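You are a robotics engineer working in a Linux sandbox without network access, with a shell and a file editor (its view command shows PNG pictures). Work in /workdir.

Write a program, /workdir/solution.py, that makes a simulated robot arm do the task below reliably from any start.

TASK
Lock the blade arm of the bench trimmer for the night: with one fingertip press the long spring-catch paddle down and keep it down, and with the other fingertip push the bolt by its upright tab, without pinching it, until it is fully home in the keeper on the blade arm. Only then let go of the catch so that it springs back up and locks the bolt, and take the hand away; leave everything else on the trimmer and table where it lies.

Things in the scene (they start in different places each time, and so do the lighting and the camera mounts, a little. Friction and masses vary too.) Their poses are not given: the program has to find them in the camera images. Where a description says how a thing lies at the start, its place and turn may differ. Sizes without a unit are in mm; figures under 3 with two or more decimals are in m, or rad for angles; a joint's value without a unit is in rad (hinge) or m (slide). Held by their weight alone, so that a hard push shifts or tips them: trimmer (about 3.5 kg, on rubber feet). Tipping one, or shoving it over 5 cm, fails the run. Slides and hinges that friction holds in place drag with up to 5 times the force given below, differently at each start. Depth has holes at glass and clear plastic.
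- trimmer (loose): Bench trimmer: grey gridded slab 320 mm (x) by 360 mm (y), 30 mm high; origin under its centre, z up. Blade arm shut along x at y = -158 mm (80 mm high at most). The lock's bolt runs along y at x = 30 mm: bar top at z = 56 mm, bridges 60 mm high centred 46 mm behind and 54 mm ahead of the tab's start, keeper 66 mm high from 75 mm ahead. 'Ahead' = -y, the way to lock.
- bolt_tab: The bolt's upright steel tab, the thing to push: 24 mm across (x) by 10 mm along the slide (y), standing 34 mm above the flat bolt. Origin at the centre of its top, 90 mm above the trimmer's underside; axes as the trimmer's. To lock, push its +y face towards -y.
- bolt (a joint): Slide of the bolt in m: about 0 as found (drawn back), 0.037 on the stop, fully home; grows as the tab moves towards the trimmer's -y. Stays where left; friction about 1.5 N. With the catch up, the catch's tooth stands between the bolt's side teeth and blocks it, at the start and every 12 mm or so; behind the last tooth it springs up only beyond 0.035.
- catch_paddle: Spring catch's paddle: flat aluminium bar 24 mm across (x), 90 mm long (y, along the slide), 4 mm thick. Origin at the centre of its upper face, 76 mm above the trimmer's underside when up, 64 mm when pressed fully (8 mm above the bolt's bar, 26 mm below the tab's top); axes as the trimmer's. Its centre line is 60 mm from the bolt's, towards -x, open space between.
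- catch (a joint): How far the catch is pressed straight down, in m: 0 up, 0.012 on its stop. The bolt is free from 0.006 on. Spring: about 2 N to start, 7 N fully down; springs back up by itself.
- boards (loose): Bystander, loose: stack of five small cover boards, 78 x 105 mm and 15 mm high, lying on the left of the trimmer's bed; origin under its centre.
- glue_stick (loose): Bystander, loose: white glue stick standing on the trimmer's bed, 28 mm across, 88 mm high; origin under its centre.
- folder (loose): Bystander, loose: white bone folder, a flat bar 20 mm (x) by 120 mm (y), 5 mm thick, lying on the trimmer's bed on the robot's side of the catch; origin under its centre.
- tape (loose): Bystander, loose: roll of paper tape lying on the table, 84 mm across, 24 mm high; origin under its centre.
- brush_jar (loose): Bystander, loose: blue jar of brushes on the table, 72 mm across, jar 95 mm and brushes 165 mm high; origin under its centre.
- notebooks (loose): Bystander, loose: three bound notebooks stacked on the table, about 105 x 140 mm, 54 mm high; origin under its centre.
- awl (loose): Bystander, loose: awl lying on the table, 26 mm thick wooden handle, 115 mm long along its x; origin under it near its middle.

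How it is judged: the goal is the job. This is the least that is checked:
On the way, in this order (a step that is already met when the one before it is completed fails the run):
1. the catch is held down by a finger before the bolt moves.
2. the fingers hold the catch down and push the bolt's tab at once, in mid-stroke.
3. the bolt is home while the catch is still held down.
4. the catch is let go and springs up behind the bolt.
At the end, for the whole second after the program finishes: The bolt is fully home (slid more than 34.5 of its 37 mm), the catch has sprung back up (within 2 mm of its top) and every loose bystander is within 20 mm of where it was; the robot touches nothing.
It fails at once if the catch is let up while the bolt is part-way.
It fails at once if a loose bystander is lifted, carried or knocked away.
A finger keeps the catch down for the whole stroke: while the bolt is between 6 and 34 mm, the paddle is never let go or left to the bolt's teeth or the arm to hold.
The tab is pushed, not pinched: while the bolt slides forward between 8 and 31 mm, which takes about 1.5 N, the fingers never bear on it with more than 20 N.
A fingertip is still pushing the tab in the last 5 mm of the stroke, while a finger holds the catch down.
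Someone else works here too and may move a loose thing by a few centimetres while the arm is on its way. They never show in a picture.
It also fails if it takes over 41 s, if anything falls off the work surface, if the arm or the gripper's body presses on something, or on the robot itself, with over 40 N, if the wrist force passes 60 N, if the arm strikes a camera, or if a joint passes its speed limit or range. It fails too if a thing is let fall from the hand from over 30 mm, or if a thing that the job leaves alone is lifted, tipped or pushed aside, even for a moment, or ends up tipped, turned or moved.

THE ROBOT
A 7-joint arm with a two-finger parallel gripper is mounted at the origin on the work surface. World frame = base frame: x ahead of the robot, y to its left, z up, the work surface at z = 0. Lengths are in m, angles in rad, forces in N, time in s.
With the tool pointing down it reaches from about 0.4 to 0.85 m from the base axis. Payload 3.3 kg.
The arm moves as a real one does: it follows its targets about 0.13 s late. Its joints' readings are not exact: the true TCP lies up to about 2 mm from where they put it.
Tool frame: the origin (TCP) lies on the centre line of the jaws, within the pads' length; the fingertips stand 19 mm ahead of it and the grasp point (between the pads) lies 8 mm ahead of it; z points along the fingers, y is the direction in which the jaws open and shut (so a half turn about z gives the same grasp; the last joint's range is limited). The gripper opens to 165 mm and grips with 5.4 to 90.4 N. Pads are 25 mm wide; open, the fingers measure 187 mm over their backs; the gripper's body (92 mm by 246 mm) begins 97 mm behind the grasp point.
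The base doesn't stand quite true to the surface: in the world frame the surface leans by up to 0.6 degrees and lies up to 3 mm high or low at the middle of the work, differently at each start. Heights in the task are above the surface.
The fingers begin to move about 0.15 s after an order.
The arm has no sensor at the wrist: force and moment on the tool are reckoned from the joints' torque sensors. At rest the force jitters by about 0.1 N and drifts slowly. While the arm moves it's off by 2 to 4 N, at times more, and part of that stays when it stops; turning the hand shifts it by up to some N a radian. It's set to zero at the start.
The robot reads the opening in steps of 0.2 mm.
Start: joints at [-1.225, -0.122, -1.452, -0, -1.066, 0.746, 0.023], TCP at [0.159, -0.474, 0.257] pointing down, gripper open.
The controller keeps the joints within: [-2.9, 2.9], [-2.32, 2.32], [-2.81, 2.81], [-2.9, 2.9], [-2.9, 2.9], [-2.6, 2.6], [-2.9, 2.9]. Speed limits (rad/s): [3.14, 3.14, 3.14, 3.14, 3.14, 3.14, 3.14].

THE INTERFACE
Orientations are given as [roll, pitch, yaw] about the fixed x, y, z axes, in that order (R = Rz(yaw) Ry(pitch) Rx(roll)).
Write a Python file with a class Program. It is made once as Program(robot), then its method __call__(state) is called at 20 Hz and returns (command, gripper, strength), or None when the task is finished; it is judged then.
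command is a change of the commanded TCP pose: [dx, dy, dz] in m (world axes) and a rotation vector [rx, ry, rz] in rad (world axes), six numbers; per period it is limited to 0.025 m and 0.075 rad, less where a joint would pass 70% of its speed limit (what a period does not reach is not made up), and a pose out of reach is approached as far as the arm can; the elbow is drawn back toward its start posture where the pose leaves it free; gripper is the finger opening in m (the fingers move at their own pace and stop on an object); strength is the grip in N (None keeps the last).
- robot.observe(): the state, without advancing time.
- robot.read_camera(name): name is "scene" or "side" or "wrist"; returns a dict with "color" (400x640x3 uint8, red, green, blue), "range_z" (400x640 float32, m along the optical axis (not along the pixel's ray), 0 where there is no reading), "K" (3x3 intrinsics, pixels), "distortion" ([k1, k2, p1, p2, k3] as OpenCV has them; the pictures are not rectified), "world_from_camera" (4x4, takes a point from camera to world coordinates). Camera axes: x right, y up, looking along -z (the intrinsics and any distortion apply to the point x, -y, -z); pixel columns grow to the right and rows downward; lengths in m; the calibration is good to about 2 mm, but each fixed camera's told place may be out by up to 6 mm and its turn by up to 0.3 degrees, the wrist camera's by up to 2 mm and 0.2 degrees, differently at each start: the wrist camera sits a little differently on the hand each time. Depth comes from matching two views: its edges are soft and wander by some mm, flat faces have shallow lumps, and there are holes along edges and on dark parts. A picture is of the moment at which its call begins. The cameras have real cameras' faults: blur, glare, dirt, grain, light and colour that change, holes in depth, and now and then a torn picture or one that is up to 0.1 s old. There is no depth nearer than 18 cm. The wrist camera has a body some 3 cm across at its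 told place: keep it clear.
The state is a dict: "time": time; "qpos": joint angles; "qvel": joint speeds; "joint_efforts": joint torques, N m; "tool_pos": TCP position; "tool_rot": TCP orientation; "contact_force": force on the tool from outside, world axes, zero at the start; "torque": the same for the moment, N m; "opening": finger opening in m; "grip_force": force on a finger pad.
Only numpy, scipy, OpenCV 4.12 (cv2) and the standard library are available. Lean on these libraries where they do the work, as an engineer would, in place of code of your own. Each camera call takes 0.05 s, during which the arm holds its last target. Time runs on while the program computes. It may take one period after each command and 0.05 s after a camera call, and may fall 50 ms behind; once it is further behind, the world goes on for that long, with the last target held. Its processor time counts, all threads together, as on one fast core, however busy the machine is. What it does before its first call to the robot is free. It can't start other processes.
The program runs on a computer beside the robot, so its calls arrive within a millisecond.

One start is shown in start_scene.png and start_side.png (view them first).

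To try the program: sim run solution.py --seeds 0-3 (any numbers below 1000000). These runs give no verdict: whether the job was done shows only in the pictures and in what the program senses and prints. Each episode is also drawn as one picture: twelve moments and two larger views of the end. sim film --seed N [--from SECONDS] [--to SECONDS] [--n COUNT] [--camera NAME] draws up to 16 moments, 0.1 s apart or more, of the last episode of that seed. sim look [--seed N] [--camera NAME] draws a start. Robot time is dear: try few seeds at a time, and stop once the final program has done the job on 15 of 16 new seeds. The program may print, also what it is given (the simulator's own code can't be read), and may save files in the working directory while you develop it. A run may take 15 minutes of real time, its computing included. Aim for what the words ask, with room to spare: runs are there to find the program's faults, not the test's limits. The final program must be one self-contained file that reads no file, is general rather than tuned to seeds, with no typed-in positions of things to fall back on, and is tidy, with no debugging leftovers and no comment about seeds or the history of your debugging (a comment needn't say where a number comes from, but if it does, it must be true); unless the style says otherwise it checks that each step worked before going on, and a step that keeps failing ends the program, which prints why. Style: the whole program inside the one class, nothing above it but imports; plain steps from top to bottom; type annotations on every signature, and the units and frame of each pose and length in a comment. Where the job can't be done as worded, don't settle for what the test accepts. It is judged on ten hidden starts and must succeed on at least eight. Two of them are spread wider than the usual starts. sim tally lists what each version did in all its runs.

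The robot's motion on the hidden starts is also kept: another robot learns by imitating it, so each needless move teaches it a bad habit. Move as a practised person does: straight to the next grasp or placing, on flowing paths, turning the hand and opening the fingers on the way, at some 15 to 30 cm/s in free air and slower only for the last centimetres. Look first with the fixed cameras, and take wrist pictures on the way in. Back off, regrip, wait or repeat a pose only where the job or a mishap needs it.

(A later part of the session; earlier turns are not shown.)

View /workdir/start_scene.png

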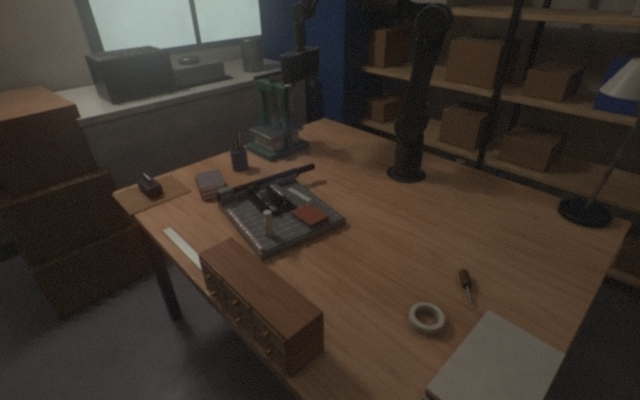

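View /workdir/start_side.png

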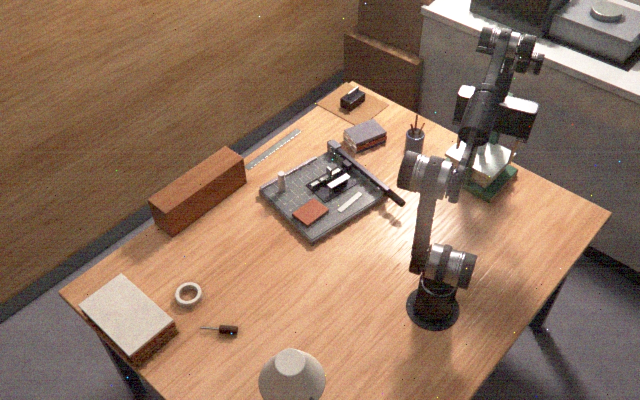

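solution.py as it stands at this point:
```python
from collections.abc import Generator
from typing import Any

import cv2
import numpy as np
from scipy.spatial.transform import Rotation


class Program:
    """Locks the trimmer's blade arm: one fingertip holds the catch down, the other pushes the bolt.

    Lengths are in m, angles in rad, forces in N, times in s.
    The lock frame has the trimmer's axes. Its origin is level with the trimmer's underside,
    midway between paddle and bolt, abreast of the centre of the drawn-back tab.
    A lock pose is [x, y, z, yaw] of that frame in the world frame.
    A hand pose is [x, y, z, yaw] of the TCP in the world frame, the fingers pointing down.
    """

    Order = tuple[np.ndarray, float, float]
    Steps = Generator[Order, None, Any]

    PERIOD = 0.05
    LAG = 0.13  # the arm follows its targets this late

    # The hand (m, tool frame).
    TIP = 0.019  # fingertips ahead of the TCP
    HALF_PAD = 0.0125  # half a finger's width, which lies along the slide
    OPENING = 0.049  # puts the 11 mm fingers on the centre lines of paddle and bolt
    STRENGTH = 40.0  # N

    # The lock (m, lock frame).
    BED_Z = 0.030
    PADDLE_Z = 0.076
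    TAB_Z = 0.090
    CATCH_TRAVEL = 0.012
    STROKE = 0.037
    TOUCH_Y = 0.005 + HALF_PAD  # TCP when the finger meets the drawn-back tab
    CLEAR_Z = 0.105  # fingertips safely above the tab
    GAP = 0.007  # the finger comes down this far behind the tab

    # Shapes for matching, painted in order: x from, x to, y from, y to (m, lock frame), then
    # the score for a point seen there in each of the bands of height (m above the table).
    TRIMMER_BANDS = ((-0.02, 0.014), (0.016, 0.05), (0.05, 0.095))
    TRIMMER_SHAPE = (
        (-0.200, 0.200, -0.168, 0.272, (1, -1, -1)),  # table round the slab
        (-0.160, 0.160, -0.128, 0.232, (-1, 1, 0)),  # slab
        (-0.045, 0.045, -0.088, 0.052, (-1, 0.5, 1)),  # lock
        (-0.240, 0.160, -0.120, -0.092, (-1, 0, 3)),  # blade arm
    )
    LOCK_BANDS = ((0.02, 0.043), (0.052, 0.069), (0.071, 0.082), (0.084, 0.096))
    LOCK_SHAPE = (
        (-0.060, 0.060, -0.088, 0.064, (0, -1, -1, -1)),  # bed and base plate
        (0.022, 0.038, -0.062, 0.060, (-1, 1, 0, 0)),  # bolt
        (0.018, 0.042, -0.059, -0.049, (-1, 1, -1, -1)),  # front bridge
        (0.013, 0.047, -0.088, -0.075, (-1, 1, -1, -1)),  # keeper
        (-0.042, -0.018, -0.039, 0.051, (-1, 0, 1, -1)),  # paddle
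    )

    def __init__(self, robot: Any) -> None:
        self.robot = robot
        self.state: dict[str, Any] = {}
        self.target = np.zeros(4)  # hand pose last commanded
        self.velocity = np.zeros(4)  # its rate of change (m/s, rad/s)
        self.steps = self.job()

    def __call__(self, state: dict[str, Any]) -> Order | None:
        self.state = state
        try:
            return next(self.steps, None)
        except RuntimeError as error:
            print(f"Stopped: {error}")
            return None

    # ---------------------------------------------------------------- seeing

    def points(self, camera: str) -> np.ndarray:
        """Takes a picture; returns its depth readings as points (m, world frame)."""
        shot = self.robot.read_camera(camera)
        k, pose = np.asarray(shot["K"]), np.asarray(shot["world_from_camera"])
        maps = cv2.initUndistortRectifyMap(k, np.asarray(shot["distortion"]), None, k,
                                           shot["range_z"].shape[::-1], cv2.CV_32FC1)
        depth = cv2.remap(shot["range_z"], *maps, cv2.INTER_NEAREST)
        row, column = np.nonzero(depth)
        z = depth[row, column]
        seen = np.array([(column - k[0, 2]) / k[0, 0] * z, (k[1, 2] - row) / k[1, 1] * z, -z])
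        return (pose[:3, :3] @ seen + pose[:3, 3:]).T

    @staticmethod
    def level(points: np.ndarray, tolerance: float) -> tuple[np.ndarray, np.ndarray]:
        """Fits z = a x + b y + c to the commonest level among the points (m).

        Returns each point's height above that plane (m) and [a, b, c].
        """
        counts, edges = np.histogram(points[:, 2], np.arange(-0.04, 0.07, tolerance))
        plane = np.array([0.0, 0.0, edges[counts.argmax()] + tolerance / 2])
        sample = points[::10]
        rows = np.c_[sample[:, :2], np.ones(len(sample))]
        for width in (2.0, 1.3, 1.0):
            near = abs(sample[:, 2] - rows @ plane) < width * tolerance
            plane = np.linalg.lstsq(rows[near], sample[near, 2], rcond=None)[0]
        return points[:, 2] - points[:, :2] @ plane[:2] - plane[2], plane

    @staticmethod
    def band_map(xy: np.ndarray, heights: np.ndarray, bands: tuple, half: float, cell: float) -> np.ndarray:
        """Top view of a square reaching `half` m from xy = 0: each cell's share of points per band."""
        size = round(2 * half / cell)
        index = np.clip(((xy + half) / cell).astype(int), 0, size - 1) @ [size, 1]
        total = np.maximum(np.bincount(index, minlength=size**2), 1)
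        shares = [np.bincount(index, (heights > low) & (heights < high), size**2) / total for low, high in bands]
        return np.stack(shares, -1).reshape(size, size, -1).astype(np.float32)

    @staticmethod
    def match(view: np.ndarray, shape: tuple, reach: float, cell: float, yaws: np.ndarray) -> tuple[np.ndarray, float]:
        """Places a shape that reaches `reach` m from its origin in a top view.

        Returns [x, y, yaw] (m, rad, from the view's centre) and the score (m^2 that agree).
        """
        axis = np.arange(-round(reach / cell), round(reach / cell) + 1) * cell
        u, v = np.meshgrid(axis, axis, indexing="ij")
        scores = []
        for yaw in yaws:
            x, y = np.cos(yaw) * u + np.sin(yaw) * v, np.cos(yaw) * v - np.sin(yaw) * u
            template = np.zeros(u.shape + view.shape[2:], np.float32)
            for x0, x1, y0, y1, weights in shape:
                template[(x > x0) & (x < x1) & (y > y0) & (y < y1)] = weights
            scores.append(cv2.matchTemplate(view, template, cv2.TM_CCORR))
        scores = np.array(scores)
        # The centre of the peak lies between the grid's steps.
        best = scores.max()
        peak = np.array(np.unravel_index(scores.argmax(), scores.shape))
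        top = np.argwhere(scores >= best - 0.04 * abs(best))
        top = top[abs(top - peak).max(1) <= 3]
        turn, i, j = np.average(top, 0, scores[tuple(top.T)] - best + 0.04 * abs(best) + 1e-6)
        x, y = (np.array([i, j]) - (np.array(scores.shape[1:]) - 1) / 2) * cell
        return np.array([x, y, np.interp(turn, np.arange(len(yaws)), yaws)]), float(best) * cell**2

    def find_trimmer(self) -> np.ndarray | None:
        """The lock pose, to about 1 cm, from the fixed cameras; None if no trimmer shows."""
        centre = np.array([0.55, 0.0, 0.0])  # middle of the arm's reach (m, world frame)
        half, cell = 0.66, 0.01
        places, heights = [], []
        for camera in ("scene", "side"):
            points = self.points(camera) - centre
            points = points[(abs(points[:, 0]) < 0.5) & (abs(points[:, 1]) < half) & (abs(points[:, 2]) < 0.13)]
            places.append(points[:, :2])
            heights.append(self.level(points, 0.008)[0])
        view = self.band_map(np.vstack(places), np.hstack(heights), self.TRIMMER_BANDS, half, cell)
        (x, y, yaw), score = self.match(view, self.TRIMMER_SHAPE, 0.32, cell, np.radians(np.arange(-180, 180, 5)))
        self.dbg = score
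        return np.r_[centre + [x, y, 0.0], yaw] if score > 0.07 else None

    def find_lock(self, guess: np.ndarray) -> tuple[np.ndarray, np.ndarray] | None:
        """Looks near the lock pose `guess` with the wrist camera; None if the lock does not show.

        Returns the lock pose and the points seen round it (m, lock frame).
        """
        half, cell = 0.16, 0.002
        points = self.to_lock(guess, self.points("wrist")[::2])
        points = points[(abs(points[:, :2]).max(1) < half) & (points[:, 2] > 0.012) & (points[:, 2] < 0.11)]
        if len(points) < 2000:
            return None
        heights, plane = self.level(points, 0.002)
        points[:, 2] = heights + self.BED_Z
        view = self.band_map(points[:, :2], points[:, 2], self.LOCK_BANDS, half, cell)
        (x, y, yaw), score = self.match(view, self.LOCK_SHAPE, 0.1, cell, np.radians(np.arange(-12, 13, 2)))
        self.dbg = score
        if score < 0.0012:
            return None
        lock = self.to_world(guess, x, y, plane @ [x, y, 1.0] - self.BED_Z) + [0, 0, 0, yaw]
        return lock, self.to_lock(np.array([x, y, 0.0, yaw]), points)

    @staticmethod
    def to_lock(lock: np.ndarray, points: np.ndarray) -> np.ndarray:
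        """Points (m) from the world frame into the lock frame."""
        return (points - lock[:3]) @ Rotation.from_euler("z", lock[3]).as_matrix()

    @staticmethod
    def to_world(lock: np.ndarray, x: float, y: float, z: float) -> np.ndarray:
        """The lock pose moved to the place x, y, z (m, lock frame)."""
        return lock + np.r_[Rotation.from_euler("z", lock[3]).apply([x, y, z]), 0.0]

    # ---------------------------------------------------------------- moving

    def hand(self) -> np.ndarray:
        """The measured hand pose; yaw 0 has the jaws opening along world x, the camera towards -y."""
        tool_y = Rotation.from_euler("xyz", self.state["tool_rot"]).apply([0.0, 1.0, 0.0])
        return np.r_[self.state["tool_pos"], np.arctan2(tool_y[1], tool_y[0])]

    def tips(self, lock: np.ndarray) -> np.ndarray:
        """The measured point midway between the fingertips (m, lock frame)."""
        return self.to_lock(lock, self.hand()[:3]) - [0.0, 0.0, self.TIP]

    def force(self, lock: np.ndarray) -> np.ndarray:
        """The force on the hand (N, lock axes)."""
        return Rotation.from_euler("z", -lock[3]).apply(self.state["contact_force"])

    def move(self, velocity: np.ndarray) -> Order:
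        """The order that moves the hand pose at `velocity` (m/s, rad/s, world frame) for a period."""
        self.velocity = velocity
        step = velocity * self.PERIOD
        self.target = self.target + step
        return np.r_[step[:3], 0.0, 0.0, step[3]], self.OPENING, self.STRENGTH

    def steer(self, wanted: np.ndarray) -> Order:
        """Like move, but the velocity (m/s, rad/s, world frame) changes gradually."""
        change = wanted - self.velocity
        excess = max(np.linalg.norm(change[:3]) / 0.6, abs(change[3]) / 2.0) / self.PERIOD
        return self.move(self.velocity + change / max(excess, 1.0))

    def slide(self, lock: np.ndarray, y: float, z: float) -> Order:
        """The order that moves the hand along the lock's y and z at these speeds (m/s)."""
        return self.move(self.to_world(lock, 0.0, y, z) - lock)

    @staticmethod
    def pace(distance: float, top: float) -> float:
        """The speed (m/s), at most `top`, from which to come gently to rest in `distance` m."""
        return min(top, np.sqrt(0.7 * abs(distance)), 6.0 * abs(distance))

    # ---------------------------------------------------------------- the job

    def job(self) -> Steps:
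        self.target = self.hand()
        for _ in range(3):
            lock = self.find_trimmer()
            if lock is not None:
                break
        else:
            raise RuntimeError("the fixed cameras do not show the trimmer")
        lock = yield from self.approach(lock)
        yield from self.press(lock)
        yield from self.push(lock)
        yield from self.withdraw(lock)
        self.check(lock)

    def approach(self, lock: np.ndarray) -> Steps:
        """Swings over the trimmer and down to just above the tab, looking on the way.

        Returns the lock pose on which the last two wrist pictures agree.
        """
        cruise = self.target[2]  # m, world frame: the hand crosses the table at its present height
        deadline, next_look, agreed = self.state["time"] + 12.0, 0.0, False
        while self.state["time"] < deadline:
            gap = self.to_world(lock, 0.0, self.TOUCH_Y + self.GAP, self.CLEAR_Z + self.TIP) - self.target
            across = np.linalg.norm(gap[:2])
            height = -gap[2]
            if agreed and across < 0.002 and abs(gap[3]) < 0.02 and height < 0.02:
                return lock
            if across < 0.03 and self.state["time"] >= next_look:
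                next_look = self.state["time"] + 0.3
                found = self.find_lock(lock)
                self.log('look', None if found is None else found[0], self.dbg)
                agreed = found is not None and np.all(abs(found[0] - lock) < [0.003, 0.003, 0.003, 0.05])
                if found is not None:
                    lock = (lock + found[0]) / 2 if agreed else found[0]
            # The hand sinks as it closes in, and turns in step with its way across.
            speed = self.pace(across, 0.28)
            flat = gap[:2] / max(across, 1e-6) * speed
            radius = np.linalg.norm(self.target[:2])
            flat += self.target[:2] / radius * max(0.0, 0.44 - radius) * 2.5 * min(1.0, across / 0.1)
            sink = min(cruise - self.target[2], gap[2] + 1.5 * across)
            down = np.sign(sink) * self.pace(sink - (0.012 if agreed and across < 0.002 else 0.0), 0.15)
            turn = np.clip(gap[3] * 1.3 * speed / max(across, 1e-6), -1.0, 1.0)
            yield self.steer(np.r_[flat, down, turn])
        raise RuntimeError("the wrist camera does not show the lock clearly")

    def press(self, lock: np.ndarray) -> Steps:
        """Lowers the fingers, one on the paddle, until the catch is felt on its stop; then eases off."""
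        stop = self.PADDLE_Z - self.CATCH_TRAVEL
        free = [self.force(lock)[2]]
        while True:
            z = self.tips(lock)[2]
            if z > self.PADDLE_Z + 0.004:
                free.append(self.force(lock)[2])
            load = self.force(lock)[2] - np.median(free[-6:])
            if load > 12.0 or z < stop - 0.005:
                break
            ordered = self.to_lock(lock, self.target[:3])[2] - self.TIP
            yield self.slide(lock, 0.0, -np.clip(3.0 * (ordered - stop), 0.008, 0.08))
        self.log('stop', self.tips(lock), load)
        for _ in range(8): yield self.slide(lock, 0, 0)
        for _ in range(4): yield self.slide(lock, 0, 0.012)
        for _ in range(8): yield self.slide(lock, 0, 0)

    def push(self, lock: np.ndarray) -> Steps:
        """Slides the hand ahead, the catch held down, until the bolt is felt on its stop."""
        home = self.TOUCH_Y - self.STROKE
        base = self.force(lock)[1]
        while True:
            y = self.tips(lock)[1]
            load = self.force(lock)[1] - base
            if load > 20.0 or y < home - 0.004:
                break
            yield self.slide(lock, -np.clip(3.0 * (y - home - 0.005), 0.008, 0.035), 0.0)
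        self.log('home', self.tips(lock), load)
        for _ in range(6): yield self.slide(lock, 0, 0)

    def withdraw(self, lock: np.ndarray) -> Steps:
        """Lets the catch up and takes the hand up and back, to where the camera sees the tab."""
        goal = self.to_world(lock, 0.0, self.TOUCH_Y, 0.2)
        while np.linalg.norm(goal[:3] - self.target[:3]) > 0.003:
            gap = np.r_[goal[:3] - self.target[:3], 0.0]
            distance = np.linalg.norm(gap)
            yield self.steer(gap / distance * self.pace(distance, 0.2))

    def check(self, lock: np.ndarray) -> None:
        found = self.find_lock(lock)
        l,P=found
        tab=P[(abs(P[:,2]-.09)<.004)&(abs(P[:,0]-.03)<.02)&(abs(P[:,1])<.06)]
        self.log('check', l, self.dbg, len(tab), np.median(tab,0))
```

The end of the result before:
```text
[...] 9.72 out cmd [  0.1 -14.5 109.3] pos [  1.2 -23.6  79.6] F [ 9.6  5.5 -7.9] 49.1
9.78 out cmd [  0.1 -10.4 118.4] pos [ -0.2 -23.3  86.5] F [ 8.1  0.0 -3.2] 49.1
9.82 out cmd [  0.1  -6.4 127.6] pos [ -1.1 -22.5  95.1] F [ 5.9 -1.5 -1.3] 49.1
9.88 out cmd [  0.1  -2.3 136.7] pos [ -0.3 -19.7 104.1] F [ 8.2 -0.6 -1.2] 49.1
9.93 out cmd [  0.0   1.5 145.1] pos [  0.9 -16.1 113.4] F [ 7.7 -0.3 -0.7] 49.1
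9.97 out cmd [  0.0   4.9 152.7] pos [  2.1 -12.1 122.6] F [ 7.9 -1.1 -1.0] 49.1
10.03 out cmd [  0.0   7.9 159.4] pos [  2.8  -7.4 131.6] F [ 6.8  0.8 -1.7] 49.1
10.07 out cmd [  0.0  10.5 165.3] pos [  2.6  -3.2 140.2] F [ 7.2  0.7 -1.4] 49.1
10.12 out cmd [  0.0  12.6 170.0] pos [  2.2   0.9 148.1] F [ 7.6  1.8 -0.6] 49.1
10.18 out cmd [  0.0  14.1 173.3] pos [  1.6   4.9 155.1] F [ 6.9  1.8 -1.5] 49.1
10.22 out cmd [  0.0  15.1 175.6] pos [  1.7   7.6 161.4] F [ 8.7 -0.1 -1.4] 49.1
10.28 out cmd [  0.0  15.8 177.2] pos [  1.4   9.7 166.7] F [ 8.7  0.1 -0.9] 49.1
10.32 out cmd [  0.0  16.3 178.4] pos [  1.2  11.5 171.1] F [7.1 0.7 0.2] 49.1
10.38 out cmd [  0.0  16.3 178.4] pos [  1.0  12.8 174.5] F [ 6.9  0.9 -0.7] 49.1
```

```bash
cd /workdir; python3 - <<'E'
s=open('solution.py').read()
s=s[:s.index("    def slide(self")]
s+='''    @staticmethod
    def pace(distance: float, top: float) -> float:
        """The speed (m/s), at most `top`, from which to come gently to rest in `distance` m."""
        return min(top, np.sqrt(0.7 * abs(distance)), 6.0 * abs(distance))

    def hold_catch(self, lock: np.ndarray, idle: np.ndarray, speed: float) -> Order:
        """The order that moves the hand along the lock's y at `speed` (m/s) with the catch held down.

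        `idle` is the force reading in free air (N, lock axes). The fingertips keep to HOLD_Z, or
        up to 3 mm higher if they bear on the catch's stop there, which would make them drag.
        """
        x, _, z = self.tips(lock)
        load = (self.force(lock) - idle)[2]
        rise = np.clip(0.0015 * (load - 8.5), 3.0 * (self.HOLD_Z - z), 3.0 * (self.HOLD_Z + 0.003 - z))
        return self.move(self.to_world(lock, -1.5 * x, speed, rise) - lock)

    # ---------------------------------------------------------------- the job

    def job(self) -> Steps:
        """The whole task, step by step."""
        self.target = self.hand()
        for _ in range(3):
            lock = self.find_trimmer()
            if lock is not None:
                break
        else:
            raise RuntimeError("the fixed cameras do not show the trimmer")

        for _ in range(3):
            lock = yield from self.approach(lock)
            idle, fault = yield from self.press(lock)
            if not fault:
                fault = yield from self.push(lock, idle)
                yield from self.ease_off(lock, idle)
            yield from self.withdraw(lock)
            fault = self.inspect(lock, fault)
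            if not fault:
                print("Locked: the bolt is home and the catch is up.")
                return
            print(f"Not locked: {fault}.")
        raise RuntimeError("three tries have failed")

    def approach(self, lock: np.ndarray) -> Steps:
        """Swings over the trimmer and down to just above the tab, looking on the way.

        Returns the lock pose on which the last two wrist pictures agree.
        """
        cruise = self.target[2]  # m, world frame: the hand crosses the table at its present height
        deadline, next_look, seen = self.state["time"] + 10.0, 0.0, False
        while self.state["time"] < deadline:
            goal = self.to_world(lock, 0.0, self.TOUCH_Y + self.GAP, self.CLEAR_Z + self.TIP)
            gap, miss = goal - self.target, goal - self.hand()
            across = np.linalg.norm(gap[:2])
            ready = np.linalg.norm(miss[:2]) < 0.004 and abs(miss[3]) < 0.05 and gap[2] > -0.02

            if ready or (across < 0.03 and self.state["time"] >= next_look):
                next_look = self.state["time"] + 0.35
                found = self.find_lock(lock)
                self.log('look', None if found is None else found[0], self.dbg, self.tips(lock))
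                if found is not None:
                    agreed = seen and np.all(abs(found[0] - lock) < [0.003, 0.003, 0.003, 0.06])
                    lock, seen = (lock + found[0]) / 2 if agreed else found[0], True
                    if ready and agreed:
                        return lock
            elif np.linalg.norm(gap) < 0.0002:
                self.target = self.hand()  # the arm fell short of its orders: go on from where it is

            # The hand keeps clear of the base, turns in step with its way, and sinks as it closes in.
            speed = self.pace(across, 0.28)
            flat = gap[:2] / max(across, 1e-6) * speed
            radius = np.linalg.norm(self.target[:2])
            flat += self.target[:2] / radius * max(0.0, 0.44 - radius) * 2.5 * np.clip(across / 0.1 - 1, 0, 1)
            sink = min(cruise - self.target[2], gap[2] + 1.5 * across)
            turn = np.clip(gap[3] * 1.3 * speed / max(across, 1e-6), -1.0, 1.0)
            yield self.steer(np.r_[flat, np.sign(sink) * self.pace(sink, 0.15), turn])
        raise RuntimeError("the hand did not get to a clear view of the lock")

    def press(self, lock: np.ndarray) -> Steps:
        """Lowers one fingertip onto the paddle and the other behind the tab, until the catch is down.

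        Returns the force reading in free air (N, lock axes) and the fault, empty if there is none.
        """
        free, felt = [self.force(lock)], []
        for _ in range(80):
            x, y, z = self.tips(lock)
            felt.append(self.force(lock))
            if z > self.TAB_Z:
                free.append(felt[-1])
            idle = np.median(free[-6:], 0)
            load = np.median(felt[-3:], 0)[2] - idle[2]
            if z < self.HOLD_Z + 0.001 or load > 9.5:
                break
            to_go = z + self.LAG * self.velocity[2] - self.HOLD_Z
            sink = np.clip(5.0 * to_go, 0.006, 0.09)
            yield self.steer(self.to_world(lock, -1.5 * x, 1.5 * (self.TOUCH_Y + self.GAP - y), -sink) - lock)
        self.log('pressed', self.tips(lock), load)
        if z > self.HOLD_Z + 0.005:
            return idle, "the fingers were stopped before the catch was down"
        return idle, "" if load > 2.0 else "the catch's spring was not felt"

    def push(self, lock: np.ndarray, idle: np.ndarray) -> Steps:
        """Slides the hand ahead until the bolt is felt on its stop. Returns the fault, if any."""
        home = self.TOUCH_Y - self.STROKE
        places, loads = [], []
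        for _ in range(160):
            y, load = self.tips(lock)[1], (self.force(lock) - idle)[1]
            places.append(y)
            loads.append(load)
            # On the stop the hand stands still while the soft arm goes on building up force.
            stalled = len(places) > 5 and places[-5] - y < 0.0008 and load - loads[-5] > 1.5
            if y < home - 0.007 or (y < home + 0.004 and stalled):
                self.log('home', self.tips(lock), load, stalled)
                return ""
            if load > 25.0:
                break
            yield self.hold_catch(lock, idle, -np.clip(3.0 * (y - home - 0.003), 0.012, 0.03))
        return "the bolt jammed"

    def ease_off(self, lock: np.ndarray, idle: np.ndarray) -> Steps:
        """Takes the push off the tab, the catch still down, so that lifting will not drag the trimmer."""
        for _ in range(20):
            if self.to_lock(lock, self.target[:3])[1] > self.tips(lock)[1] + 0.001:
                break
            yield self.hold_catch(lock, idle, 0.06)

    def withdraw(self, lock: np.ndarray) -> Steps:
        """Lets the catch up and takes the hand up and a little back, to where the camera sees the tab."""
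        goal = self.to_world(lock, 0.0, max(self.tips(lock)[1], self.TOUCH_Y - 0.01), 0.2)
        while (distance := np.linalg.norm(goal[:3] - self.target[:3])) > 0.002:
            yield self.steer(np.r_[goal[:3] - self.target[:3], 0.0] / distance * self.pace(distance, 0.2))
        self.velocity = np.zeros(4)

    def inspect(self, lock: np.ndarray, fault: str) -> str:
        """Checks with the wrist camera that the bolt is home and the catch up. Returns the fault, if any."""
        for _ in range(4):
            found = self.find_lock(lock)
            if found is None:
                continue
            x, y, z = found[1].T
            tab = y[(abs(x - 0.03) < 0.012) & (abs(y + 0.02) < 0.035) & (abs(z - self.TAB_Z) < 0.004)]
            paddle = z[(abs(x + 0.03) < 0.008) & (abs(y) < 0.03)]
            self.log('check', found[0]-lock, self.dbg, len(tab), np.median(tab), np.median(paddle))
            if min(len(tab), len(paddle)) < 20:
                continue
            # The catch can rise only at a notch, and the last notch before home lies 12 mm short of it.
            if np.median(tab) < 0.005 - self.STROKE and np.median(paddle) > self.PADDLE_Z - 0.002:
                return ""
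            fault = fault or "the bolt is not home or the catch is not up"
        if not fault:
            raise RuntimeError("the bolt was pushed home, but the wrist camera cannot confirm it")
        return fault
'''
s=s.replace("    CATCH_TRAVEL = 0.012\n","    HOLD_Z = 0.0655  # the catch 10.5 mm down: free from 6 mm on, on its stop at 12 mm\n")
s=s.replace("(0.022, 0.038, -0.062, 0.060","(0.022, 0.038, -0.061, 0.060").replace("-0.059, -0.049","-0.058, -0.048").replace("-0.088, -0.075","-0.088, -0.074").replace("-0.039, 0.051","-0.038, 0.052")
open('solution.py','w').write(s)
E
cat solution.py dbg_tail.py > dev.py; sim run dev.py --seeds 0-3
```

```text
seed 0: ran (9.44 s, 0.19 s of it while the program computed)
  peaks (forces smoothed over 0.04 s; joint_speed as a share of its limit): {'wrist_N': 16.68, 'joint_speed': 0.42}
  printed:
    0.0 trimmer [ 0.5913 -0.1253  0.     -0.8727] 591_-125
    2.48 look [ 0.5937 -0.1141  0.0014 -0.8378] 0.0014855709228515624 [-0.0022 -0.0252  0.2293]
    2.83 look [ 0.5938 -0.1154  0.0015 -0.8727] 0.0026774223632812497 [0.0065 0.0151 0.1918]
    3.19 look [ 0.5933 -0.1147  0.0017 -0.8439] 0.00242273046875 [0.0007 0.0252 0.1539]
    3.34 look [ 0.5928 -0.1147  0.0018 -0.831 ] 0.002393125 [-0.0007  0.0238  0.1352]
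    4.49 pressed [0.0004 0.0238 0.0661] 4.669344067579245
    6.84 home [ 0.0003 -0.0194  0.0653] 17.828143668289897 True
    8.09 check [-0.     -0.0014 -0.0001 -0.0349] 0.0019297485351562498 284 -0.03518083249246157 0.07624212135727683
    Locked: the bolt is home and the catch is up.
    8.09 end q [-0.1637  0.144  -1.3122  0.001  -0.9401  0.7459  2.2585]
seed 1: ran (9.42 s, 0.12 s of it while the program computed)
  peaks (forces smoothed over 0.04 s; joint_speed as a share of its limit): {'wrist_N': 15.72, 'joint_speed': 0.2}
  printed:
    0.0 trimmer [ 0.6418 -0.0334  0.      0.4637] 641_-33
    2.77 look [ 0.6428 -0.0273 -0.0001  0.4986] 0.0024670830078125 [-0.0449  0.0124  0.23  ]
    3.17 look [ 0.6429 -0.0281 -0.0003  0.5084] 0.0025975334472656247 [0.     0.0219 0.1863]
    3.52 look [ 0.642  -0.0283 -0.0002  0.5384] 0.0025445126953125 [0.0002 0.0246 0.1402]
    4.67 pressed [-0.      0.0241  0.0661] 5.017070606413
    6.87 home [-0.0014 -0.0184  0.0655] 14.79436400292601 True
    8.07 check [ 0.0003 -0.0002 -0.0001 -0.0349] 0.0018946409912109375 215 -0.03477548396839284 0.07605146344488353
    Locked: the bolt is home and the catch is up.
    8.07 end q [-0.017   0.2231 -1.2287  0.0003 -0.9118  0.7777  1.05  ]
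seed 2: ran (9.27 s, 0.12 s of it while the program computed)
  peaks (forces smoothed over 0.04 s; joint_speed as a share of its limit): {'wrist_N': 12.85, 'joint_speed': 0.26}
  printed:
    0.0 trimmer [ 0.6302 -0.0493  0.     -0.0873] 630_-49
    2.73 look [ 0.6212 -0.0486 -0.0005 -0.0391] 0.0023894118652343747 [-0.0349 -0.013   0.2311]
    3.08 look [ 0.6205 -0.0503 -0.0005 -0.0161] 0.0026683720703124998 [0.0065 0.0228 0.1947]
    3.48 look [ 0.62   -0.0506 -0.0004  0.0025] 0.002429412353515625 [0.0003 0.026  0.1392]
    4.62 pressed [-0.0002  0.0244  0.0661] 5.913188474449958
    6.78 home [-0.0009 -0.0194  0.0655] 12.284188217048651 True
    7.92 check [ 0.001  -0.0001 -0.     -0.0349] 0.0019669991455078125 253 -0.03570009531980152 0.07607253616919485
    Locked: the bolt is home and the catch is up.
    7.92 end q [-0.0525  0.176  -1.2821  0.0002 -0.9278  0.7549  1.5498]
seed 3: ran (9.16 s, 0.06 s of it while the program computed)
  peaks (forces smoothed over 0.04 s; joint_speed as a share of its limit): {'wrist_N': 14.51, 'joint_speed': 0.21}
  printed:
    0.0 trimmer [0.4805 0.0311 0.     0.3921] 480_31
    2.56 look [ 0.4756  0.0349 -0.0005  0.427 ] 0.001342047119140625 [-0.0382 -0.016   0.2317]
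    2.91 look [ 0.4773  0.0358 -0.0008  0.3896] 0.00261071337890625 [-0.0029  0.0168  0.1964]
    3.26 look [ 0.4772  0.0363 -0.0008  0.3734] 0.00261441796875 [-0.0011  0.0242  0.1511]
    3.36 look [ 0.4763  0.0345 -0.0008  0.4257] 0.0024943742675781247 [-0.0026  0.024   0.1378]
    4.51 pressed [-0.0005  0.0242  0.0664] 4.9465505831147984
    6.61 home [-0.0007 -0.0182  0.0656] 13.333366867954236 True
    7.81 check [ 0.0009  0.0004 -0.0001 -0.0349] 0.0019084447021484375 225 -0.0357644453661315 0.07613293710280694
    Locked: the bolt is home and the catch is up.
    7.81 end q [ 0.1104 -0.1878 -1.6221  0.0002 -1.06    0.6466  1.2732]
seed 0 drawn, picture: /workdir/pics/film_18_0.png
seed 1 drawn, picture: /workdir/pics/film_18_1.png
seed 2 drawn, picture: /workdir/pics/film_18_2.png
seed 3 drawn, picture: /workdir/pics/film_18_3.png
4 run
```

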